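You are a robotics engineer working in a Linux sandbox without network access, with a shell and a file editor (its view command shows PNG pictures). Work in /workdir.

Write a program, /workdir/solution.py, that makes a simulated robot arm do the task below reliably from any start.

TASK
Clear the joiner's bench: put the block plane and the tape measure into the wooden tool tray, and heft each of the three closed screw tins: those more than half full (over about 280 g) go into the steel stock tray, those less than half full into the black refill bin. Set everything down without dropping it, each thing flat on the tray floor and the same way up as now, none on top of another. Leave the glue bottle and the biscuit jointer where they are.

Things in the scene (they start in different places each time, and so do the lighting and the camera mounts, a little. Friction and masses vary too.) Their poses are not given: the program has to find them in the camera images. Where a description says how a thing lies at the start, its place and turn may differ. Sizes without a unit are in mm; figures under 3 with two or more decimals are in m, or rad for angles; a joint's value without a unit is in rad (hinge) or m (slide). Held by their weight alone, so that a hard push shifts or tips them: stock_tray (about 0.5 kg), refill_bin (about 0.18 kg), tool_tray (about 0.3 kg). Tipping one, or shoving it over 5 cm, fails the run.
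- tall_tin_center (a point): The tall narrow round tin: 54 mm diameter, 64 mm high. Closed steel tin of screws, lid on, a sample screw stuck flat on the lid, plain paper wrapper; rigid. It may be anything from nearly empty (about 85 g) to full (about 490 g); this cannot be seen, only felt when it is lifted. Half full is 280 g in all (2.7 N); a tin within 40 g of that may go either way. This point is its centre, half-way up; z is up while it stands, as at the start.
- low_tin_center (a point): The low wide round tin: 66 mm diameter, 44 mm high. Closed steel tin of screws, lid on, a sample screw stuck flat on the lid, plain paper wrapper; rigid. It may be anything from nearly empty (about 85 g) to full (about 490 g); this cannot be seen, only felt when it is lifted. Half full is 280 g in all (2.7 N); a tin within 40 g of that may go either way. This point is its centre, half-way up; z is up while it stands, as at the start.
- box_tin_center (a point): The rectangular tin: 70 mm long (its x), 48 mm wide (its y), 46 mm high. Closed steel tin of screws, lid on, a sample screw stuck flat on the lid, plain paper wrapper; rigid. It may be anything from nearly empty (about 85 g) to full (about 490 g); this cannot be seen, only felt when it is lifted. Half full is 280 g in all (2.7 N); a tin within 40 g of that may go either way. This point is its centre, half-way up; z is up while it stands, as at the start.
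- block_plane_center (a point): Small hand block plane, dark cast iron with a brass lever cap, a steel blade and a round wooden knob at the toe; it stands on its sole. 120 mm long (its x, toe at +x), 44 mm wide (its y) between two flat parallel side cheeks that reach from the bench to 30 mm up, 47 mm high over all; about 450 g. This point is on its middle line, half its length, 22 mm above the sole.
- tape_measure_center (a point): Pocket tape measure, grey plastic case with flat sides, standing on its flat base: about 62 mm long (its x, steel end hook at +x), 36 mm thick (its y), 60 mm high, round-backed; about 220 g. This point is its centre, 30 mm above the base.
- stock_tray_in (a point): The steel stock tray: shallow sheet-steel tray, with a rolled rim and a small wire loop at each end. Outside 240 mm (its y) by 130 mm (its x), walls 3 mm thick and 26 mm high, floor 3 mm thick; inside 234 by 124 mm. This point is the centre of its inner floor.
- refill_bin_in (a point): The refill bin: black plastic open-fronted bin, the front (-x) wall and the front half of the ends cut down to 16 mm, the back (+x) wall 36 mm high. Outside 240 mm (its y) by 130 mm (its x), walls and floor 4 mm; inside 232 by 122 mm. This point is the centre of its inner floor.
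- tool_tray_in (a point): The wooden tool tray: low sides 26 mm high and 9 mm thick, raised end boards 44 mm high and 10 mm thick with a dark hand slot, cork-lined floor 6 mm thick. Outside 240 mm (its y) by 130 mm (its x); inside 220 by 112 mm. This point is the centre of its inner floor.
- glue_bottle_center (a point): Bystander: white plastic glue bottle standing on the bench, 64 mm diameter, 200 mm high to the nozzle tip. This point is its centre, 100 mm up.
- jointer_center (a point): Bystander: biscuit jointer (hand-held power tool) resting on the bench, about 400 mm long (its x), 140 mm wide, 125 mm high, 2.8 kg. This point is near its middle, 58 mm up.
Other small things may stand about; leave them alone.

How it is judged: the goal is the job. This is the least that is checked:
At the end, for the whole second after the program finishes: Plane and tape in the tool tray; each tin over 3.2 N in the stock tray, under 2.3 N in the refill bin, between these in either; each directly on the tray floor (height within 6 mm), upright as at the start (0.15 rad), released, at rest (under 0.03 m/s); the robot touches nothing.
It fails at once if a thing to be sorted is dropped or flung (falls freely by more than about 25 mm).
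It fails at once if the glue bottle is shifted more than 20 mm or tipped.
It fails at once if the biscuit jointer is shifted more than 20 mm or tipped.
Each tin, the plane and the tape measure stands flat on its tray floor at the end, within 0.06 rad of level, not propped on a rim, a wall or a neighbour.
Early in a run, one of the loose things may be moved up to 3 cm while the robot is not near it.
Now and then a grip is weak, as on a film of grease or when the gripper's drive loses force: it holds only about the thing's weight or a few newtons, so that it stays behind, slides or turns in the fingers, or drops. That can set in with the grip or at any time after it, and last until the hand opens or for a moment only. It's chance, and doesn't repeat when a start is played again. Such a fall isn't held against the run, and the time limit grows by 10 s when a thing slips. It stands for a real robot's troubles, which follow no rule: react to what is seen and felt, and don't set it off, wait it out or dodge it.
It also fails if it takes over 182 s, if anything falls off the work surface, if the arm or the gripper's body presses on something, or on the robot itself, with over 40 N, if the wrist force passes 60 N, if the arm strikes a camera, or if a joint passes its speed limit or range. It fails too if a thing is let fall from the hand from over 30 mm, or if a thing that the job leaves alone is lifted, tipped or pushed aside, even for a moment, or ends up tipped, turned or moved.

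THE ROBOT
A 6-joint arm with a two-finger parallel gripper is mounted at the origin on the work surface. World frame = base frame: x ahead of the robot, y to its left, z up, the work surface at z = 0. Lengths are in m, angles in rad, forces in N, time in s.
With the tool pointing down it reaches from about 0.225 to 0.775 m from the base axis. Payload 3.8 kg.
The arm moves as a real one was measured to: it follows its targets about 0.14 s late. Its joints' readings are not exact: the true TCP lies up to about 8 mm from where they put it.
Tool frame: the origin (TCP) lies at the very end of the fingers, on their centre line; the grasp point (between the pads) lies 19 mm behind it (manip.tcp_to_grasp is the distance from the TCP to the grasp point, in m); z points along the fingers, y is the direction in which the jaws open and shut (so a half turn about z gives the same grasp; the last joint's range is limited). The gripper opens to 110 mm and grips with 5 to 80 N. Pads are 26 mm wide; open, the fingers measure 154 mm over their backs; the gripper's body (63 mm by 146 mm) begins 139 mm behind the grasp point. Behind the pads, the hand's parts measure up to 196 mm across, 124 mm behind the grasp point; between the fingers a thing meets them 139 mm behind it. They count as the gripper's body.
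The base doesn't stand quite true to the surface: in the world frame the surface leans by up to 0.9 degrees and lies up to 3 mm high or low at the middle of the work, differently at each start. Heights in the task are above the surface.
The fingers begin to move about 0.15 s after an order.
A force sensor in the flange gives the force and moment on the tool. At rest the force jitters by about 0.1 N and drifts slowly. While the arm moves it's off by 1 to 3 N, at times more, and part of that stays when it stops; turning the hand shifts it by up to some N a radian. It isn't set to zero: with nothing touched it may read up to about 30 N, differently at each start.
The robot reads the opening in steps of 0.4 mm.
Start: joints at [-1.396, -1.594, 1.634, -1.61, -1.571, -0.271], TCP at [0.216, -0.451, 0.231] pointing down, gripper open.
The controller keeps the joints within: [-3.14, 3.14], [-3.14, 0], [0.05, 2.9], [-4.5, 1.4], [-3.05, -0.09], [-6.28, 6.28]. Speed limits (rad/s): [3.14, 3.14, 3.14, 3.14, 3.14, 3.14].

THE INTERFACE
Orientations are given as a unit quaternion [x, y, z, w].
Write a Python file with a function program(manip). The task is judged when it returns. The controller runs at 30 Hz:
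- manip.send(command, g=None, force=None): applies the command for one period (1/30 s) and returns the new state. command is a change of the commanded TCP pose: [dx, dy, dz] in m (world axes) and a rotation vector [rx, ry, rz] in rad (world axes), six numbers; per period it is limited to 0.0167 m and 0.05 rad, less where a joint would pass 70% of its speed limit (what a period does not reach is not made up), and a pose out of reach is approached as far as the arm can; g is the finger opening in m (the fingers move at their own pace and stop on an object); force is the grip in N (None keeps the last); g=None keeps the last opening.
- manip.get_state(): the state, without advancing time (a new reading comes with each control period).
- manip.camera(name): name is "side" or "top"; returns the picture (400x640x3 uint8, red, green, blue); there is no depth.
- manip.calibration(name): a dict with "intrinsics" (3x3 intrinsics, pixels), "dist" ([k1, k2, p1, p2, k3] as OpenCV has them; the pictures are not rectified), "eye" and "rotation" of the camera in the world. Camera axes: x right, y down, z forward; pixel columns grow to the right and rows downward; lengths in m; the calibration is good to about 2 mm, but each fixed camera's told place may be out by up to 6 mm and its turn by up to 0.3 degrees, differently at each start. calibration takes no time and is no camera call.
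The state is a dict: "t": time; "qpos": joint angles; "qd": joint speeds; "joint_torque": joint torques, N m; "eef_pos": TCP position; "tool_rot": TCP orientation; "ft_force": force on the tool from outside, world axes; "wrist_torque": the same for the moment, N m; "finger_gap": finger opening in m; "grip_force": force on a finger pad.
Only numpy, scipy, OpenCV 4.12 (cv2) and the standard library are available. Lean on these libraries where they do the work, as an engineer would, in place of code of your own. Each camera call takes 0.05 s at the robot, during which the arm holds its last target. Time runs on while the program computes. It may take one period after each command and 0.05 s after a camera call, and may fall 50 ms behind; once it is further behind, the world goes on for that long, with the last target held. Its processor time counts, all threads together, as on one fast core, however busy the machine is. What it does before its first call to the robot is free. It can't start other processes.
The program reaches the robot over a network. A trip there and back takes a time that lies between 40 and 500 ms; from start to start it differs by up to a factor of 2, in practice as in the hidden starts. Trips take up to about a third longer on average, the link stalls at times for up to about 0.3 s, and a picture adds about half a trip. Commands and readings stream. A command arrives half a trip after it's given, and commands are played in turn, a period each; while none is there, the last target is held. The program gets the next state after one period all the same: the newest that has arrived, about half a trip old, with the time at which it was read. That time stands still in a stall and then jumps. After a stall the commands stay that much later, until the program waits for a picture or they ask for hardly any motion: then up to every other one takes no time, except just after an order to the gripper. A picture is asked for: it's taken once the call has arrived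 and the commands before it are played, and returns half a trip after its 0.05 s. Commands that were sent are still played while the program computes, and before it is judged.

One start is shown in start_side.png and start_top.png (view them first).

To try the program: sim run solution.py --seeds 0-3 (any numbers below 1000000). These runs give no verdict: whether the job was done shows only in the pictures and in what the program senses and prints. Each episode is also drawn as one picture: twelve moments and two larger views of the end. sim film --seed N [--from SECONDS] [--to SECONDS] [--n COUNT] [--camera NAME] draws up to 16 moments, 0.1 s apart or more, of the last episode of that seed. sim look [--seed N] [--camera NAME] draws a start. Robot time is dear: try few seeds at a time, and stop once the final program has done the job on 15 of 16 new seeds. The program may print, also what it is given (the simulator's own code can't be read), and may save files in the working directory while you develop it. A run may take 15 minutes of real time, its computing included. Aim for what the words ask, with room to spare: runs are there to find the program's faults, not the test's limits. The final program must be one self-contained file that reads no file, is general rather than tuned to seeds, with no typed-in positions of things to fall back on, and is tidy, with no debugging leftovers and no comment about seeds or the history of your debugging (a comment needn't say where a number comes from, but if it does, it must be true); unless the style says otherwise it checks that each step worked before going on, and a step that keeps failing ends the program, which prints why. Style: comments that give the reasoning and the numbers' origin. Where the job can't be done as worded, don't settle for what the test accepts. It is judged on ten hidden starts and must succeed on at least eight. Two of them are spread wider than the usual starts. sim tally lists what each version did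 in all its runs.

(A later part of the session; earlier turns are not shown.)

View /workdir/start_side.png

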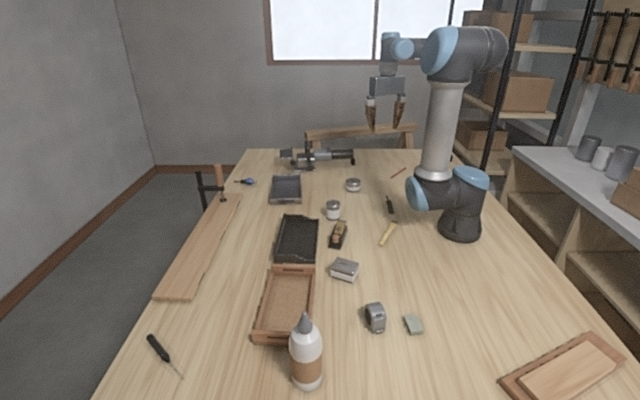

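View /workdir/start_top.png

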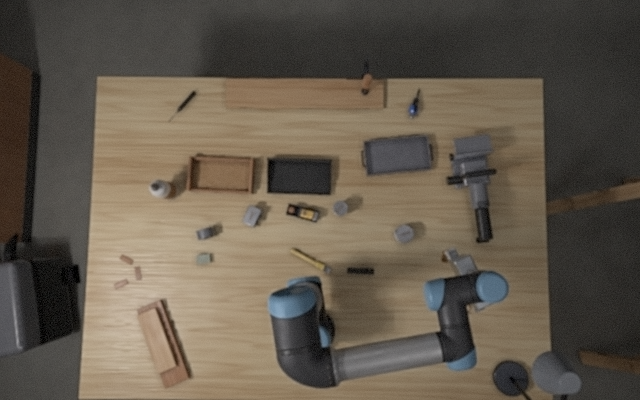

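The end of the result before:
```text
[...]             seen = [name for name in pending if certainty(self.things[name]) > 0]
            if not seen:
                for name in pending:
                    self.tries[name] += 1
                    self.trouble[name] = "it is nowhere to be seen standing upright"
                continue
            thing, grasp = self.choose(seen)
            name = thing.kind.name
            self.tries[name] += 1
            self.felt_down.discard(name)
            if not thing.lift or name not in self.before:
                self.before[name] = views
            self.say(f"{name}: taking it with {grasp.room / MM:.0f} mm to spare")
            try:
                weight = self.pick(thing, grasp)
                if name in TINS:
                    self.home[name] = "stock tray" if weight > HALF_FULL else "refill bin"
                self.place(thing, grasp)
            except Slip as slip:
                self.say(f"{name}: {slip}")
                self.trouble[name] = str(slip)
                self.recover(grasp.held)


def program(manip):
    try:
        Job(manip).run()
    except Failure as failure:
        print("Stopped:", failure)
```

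```bash
cd /workdir && for s in $(seq 100 115); do sim film --seed $s --from 0 --to 200 --n 2 --camera top; done > parts.log 2>&1; cat parts.log; python3 -c "
import cv2
p=open('parts.log').read().split()[-1]; print(cv2.imread(p).shape)"
```

```text
picture: /workdir/pics/part_3_100.png
picture: /workdir/pics/part_4_101.png
picture: /workdir/pics/part_5_102.png
picture: /workdir/pics/part_6_103.png
picture: /workdir/pics/part_7_104.png
picture: /workdir/pics/part_8_105.png
picture: /workdir/pics/part_9_106.png
picture: /workdir/pics/part_10_107.png
picture: /workdir/pics/part_11_108.png
picture: /workdir/pics/part_12_109.png
picture: /workdir/pics/part_13_110.png
picture: /workdir/pics/part_14_111.png
picture: /workdir/pics/part_15_112.png
picture: /workdir/pics/part_16_113.png
picture: /workdir/pics/part_17_114.png
picture: /workdir/pics/part_18_115.png
(450, 1200, 3)
```

```bash
cd /workdir && cat > shift.py <<'E'
import cv2,numpy as np
rows=[]
for i,p in enumerate(l.split()[-1] for l in open('parts.log')):
    im=cv2.imread(p); a,b=[cv2.GaussianBlur(x.astype(np.float32),(0,0),0.8) for x in (im[:,:600],im[:,600:])]
    d=np.clip(128+5*(b-a).mean(2),0,255).astype(np.uint8)[80:380,40:540]
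    d=cv2.cvtColor(d,cv2.COLOR_GRAY2BGR); cv2.putText(d,str(100+i),(5,20),0,.7,(0,0,255),2); rows.append(d)
cv2.imwrite('diff.png',np.vstack([np.hstack(rows[4*k:4*k+4]) for k in range(4)]))
E
python3 shift.py
```

View /workdir/diff.png

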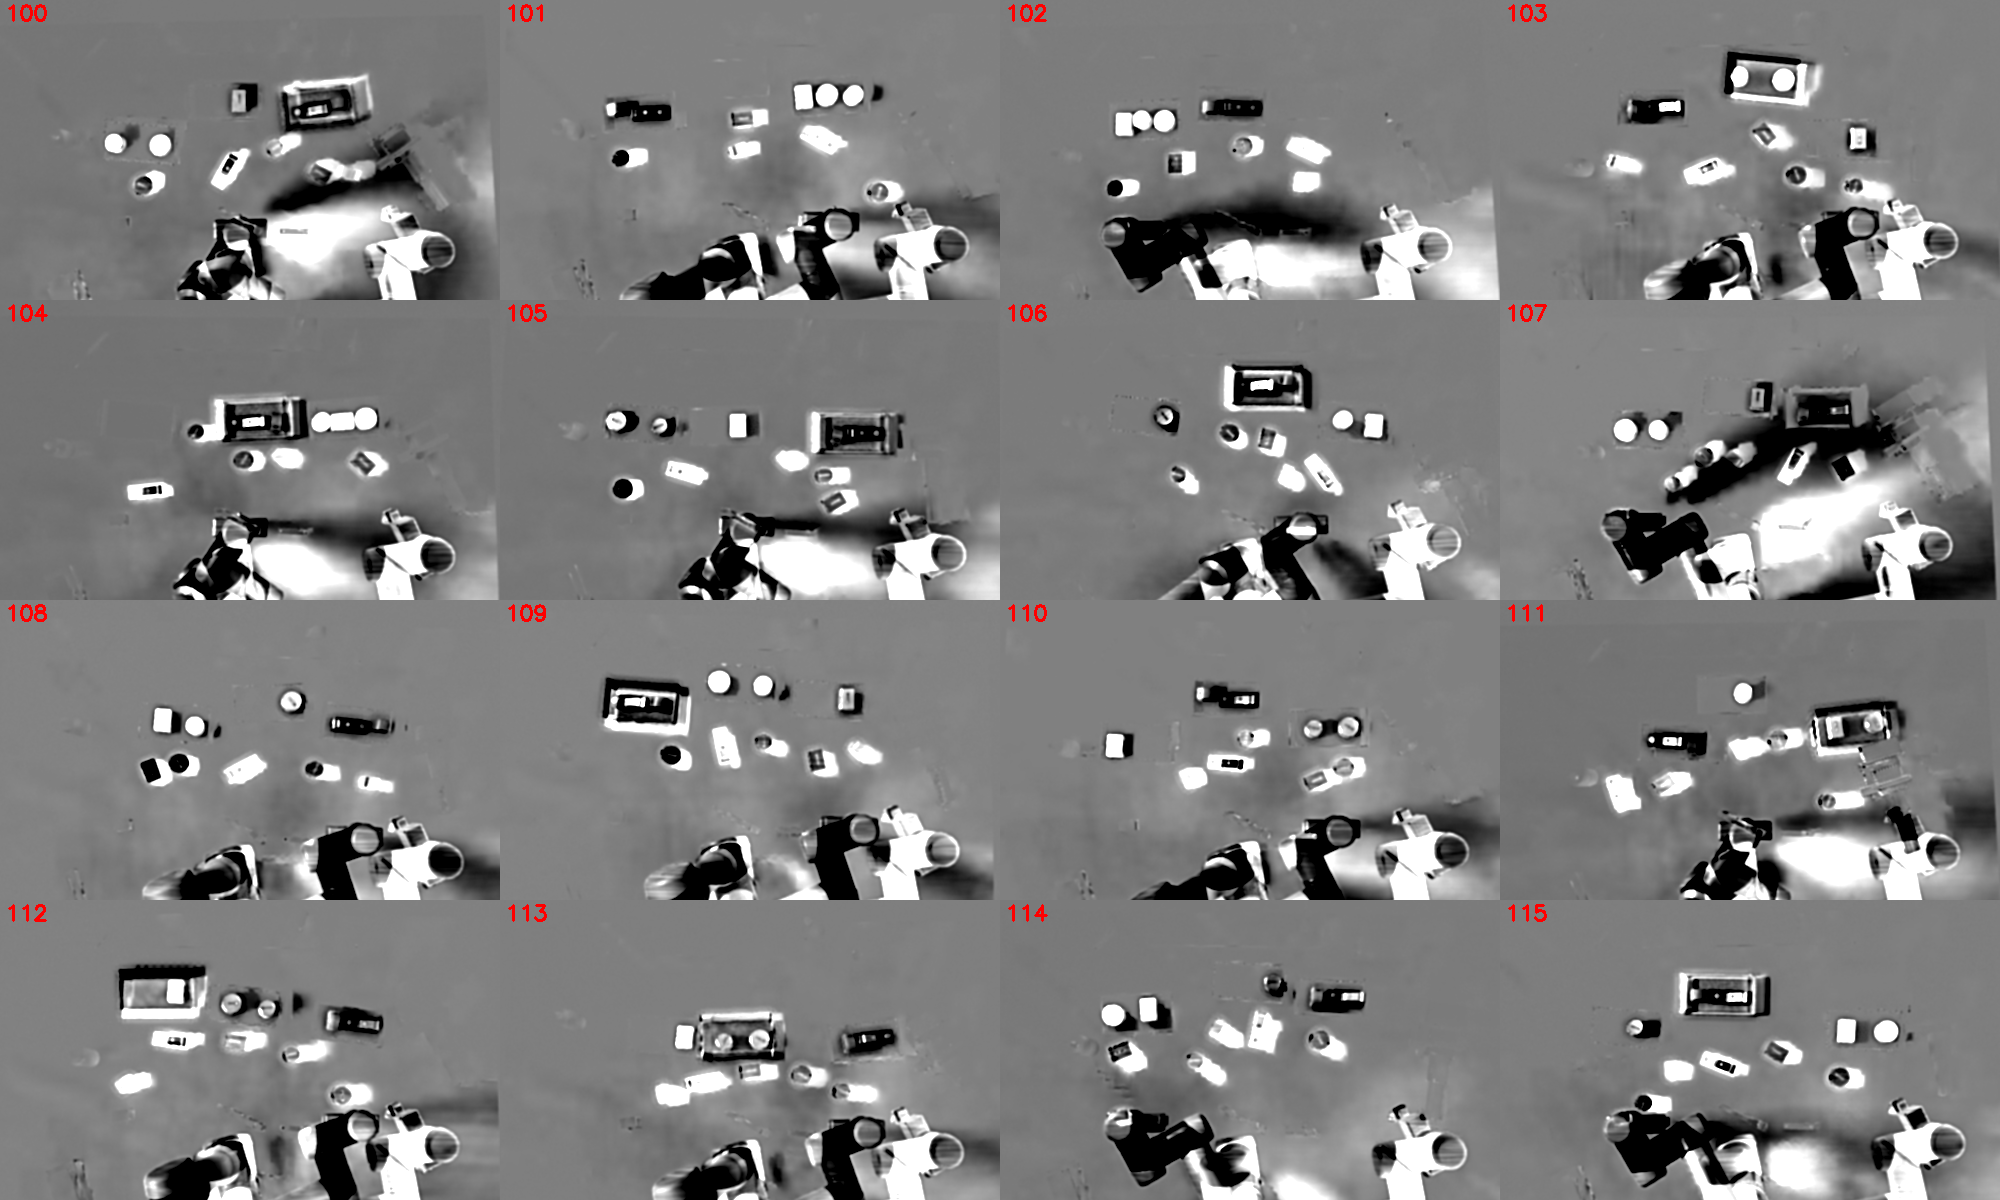

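```bash
cd /workdir && for s in $(seq 100 115); do sim film --seed $s --from 19 --to 200 --n 2 --camera top; done > parts.log 2>&1; python3 shift.py; sim film --seed 111 --from 0 --to 22 --n 12 --camera top
```

View /workdir/diff.png

```text
picture: /workdir/pics/part_35_111.png
```

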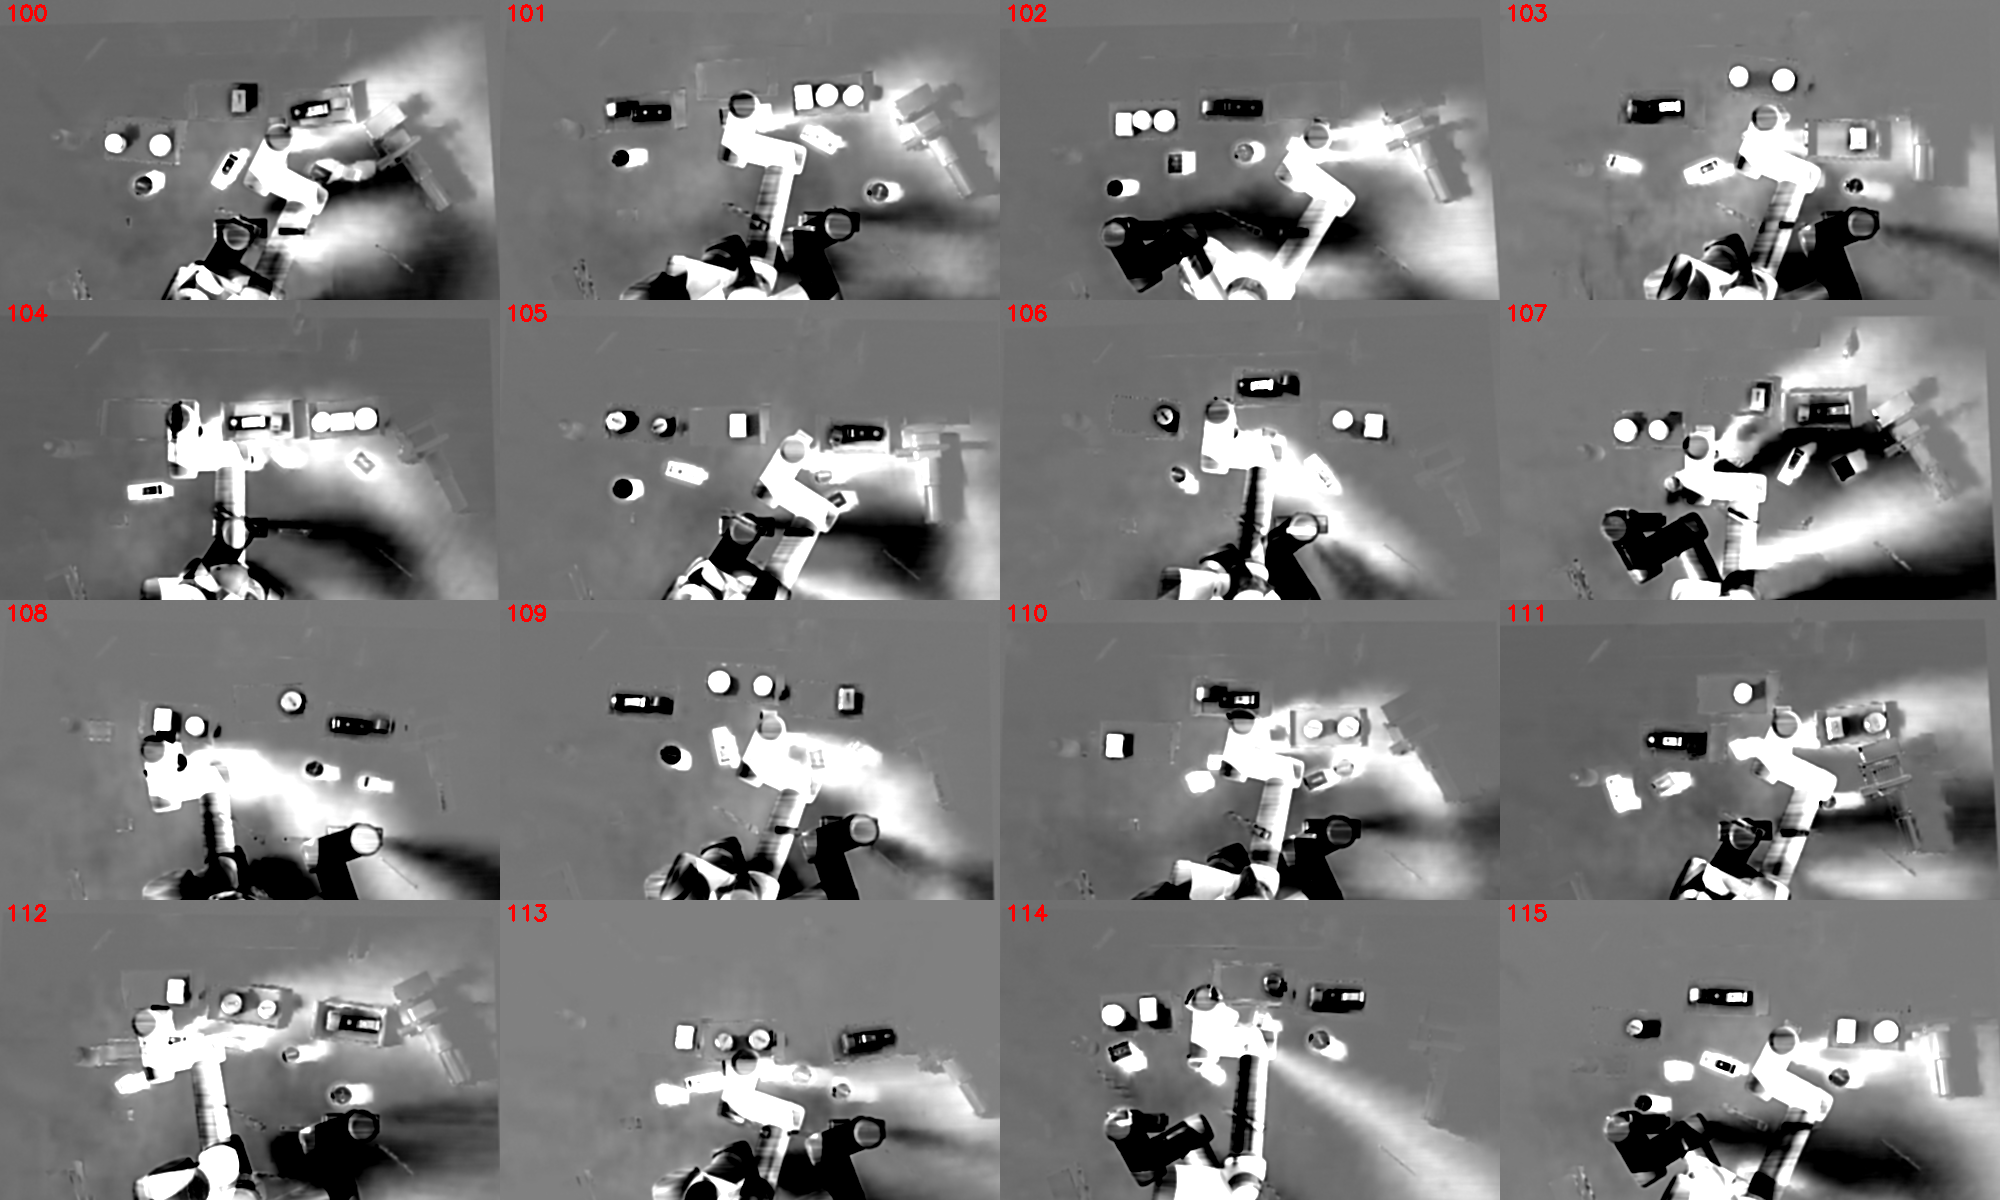

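```bash
cd /workdir && python3 - <<'E'
import subprocess,cv2,numpy as np
def fr(t0,t1,cam):
    p=subprocess.run(f'sim film --seed 111 --from {t0} --to {t1} --n 2 --camera {cam}',shell=True,capture_output=True,text=True).stdout.split()[-1]
    im=cv2.imread(p); return im[:,:600],im[:,600:]
ts=[(10,21),(21.6,22),(22.4,22.8),(23.3,24),(25,27),(30.5,49),(69,91)]
T=[];S=[]
for a,b in ts:
    for t,im in zip((a,b),fr(a,b,'top')):
        c=cv2.resize(im[150:350,320:500],None,fx=2,fy=2,interpolation=cv2.INTER_CUBIC); cv2.putText(c,str(t),(5,20),0,.7,(0,0,255),2);T.append(c)
    for t,im in zip((a,b),fr(a,b,'side')):
        c=cv2.resize(im[110:230,250:380],(360,332),interpolation=cv2.INTER_CUBIC); cv2.putText(c,str(t),(5,20),0,.7,(0,0,255),2);S.append(c)
cv2.imwrite('k.png',np.vstack([np.hstack(T[:5]),np.hstack(S[:5]),np.hstack(T[5:10]),np.hstack(S[5:10])]))
g=lambda x:cv2.GaussianBlur(x.astype(np.float32),(0,0),1.5).mean(2)
cv2.imwrite('k2.png',np.hstack([np.clip(128+5*(g(T[i])-g(T[0])),0,255) for i in (10,11,12,13)]))
E
```

View /workdir/k.png

View /workdir/k2.png

```text
[ WARN:0@10.534] global loadsave.cpp:1063 imwrite_ Unsupported depth image for selected encoder is fallbacked to CV_8U.
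```

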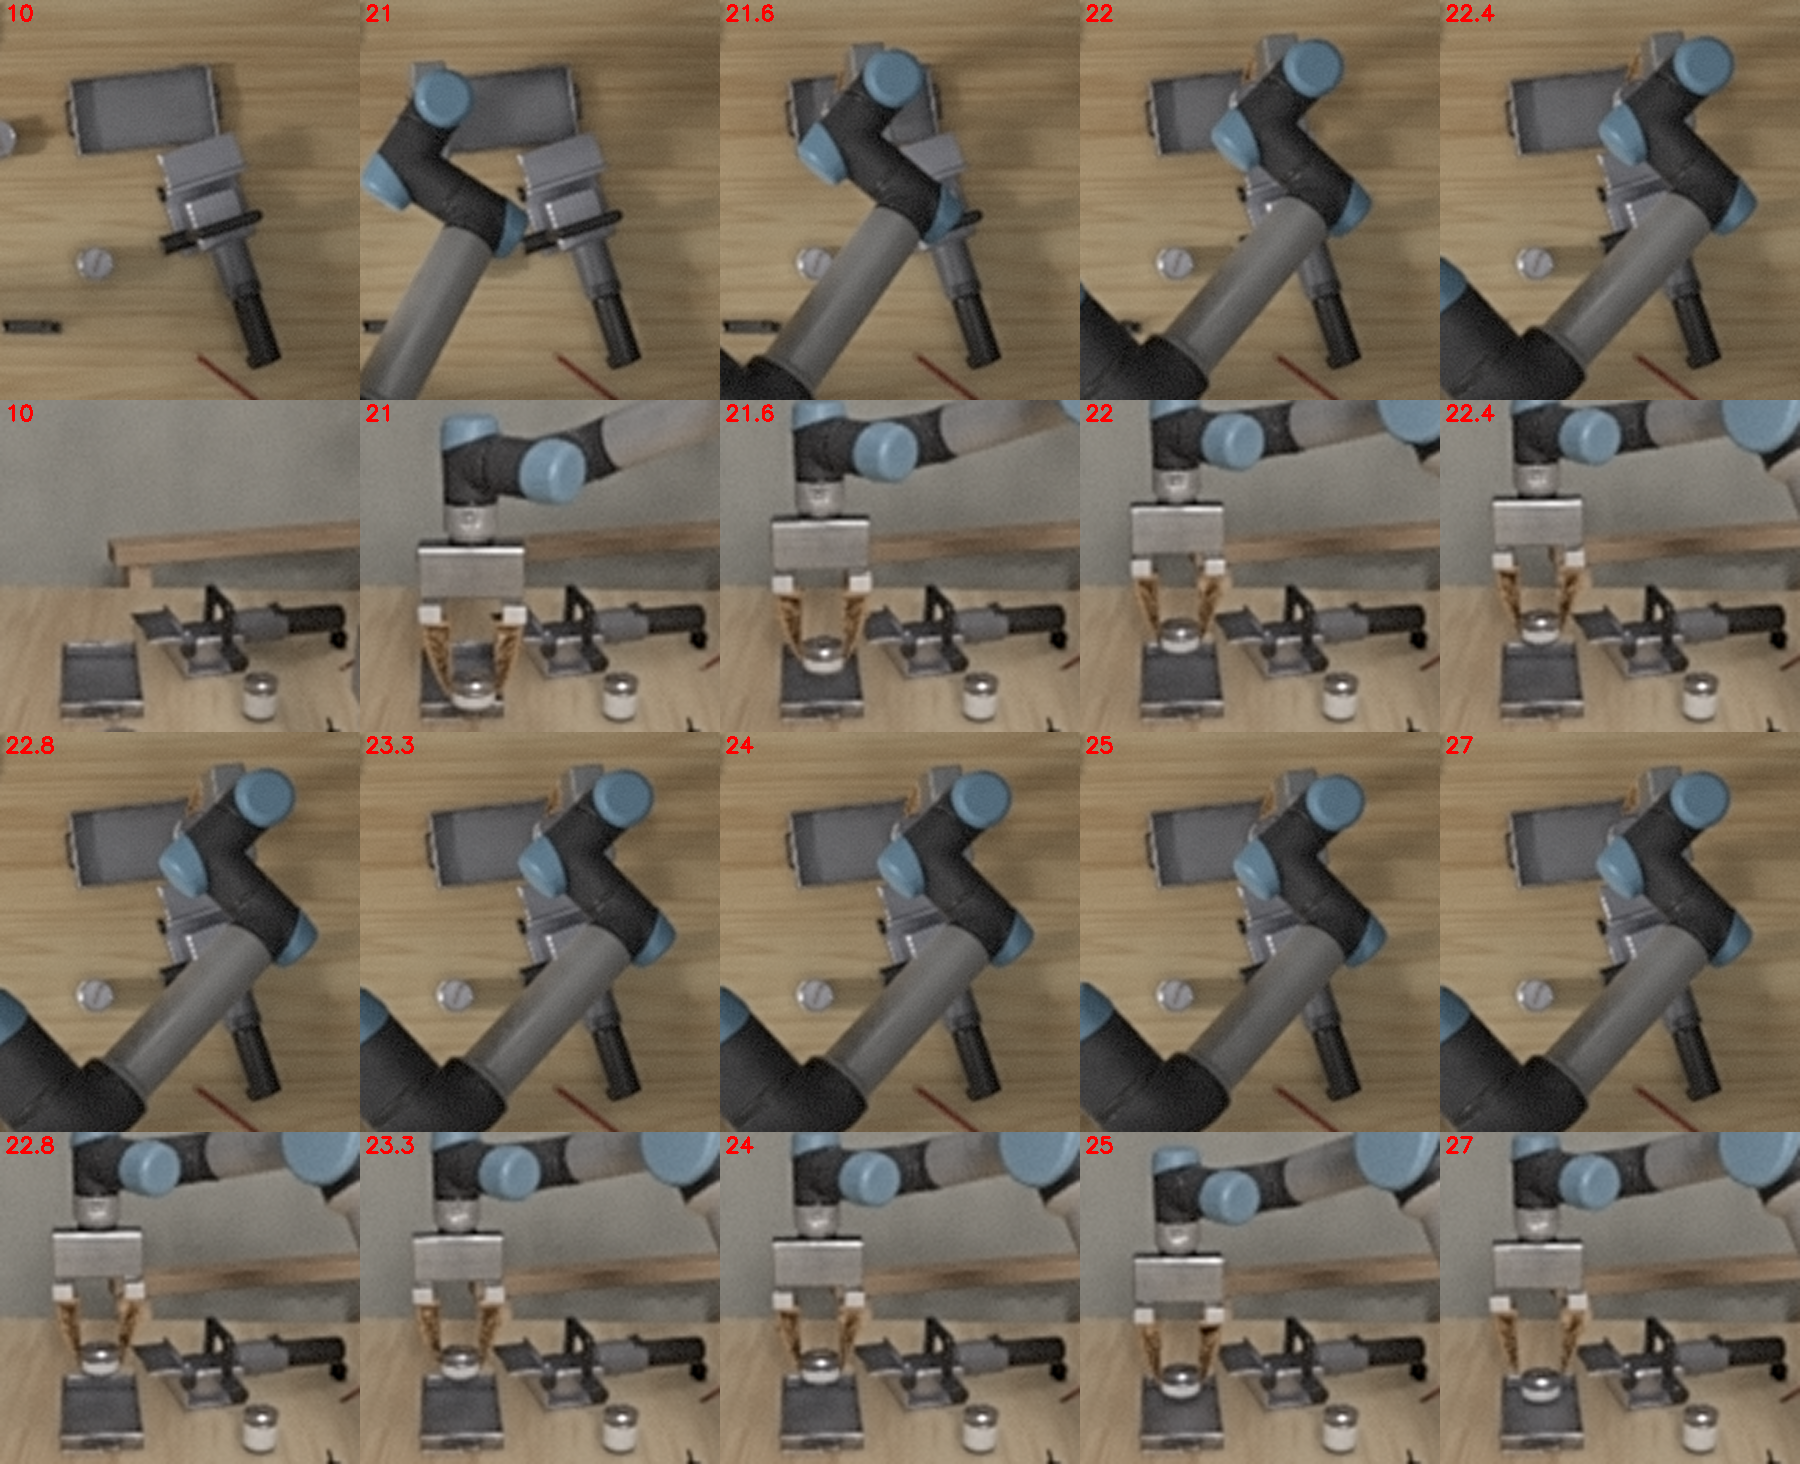

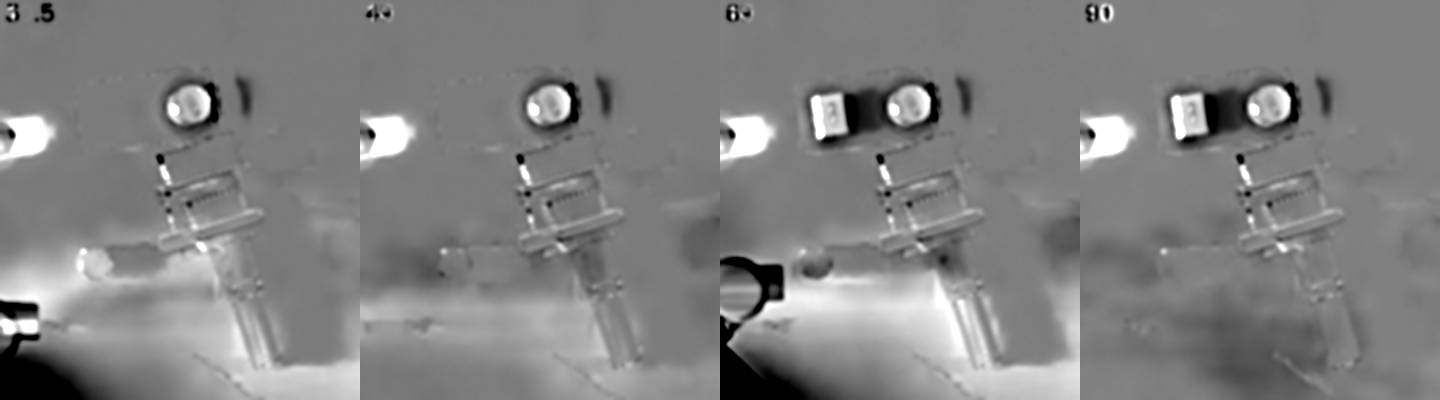

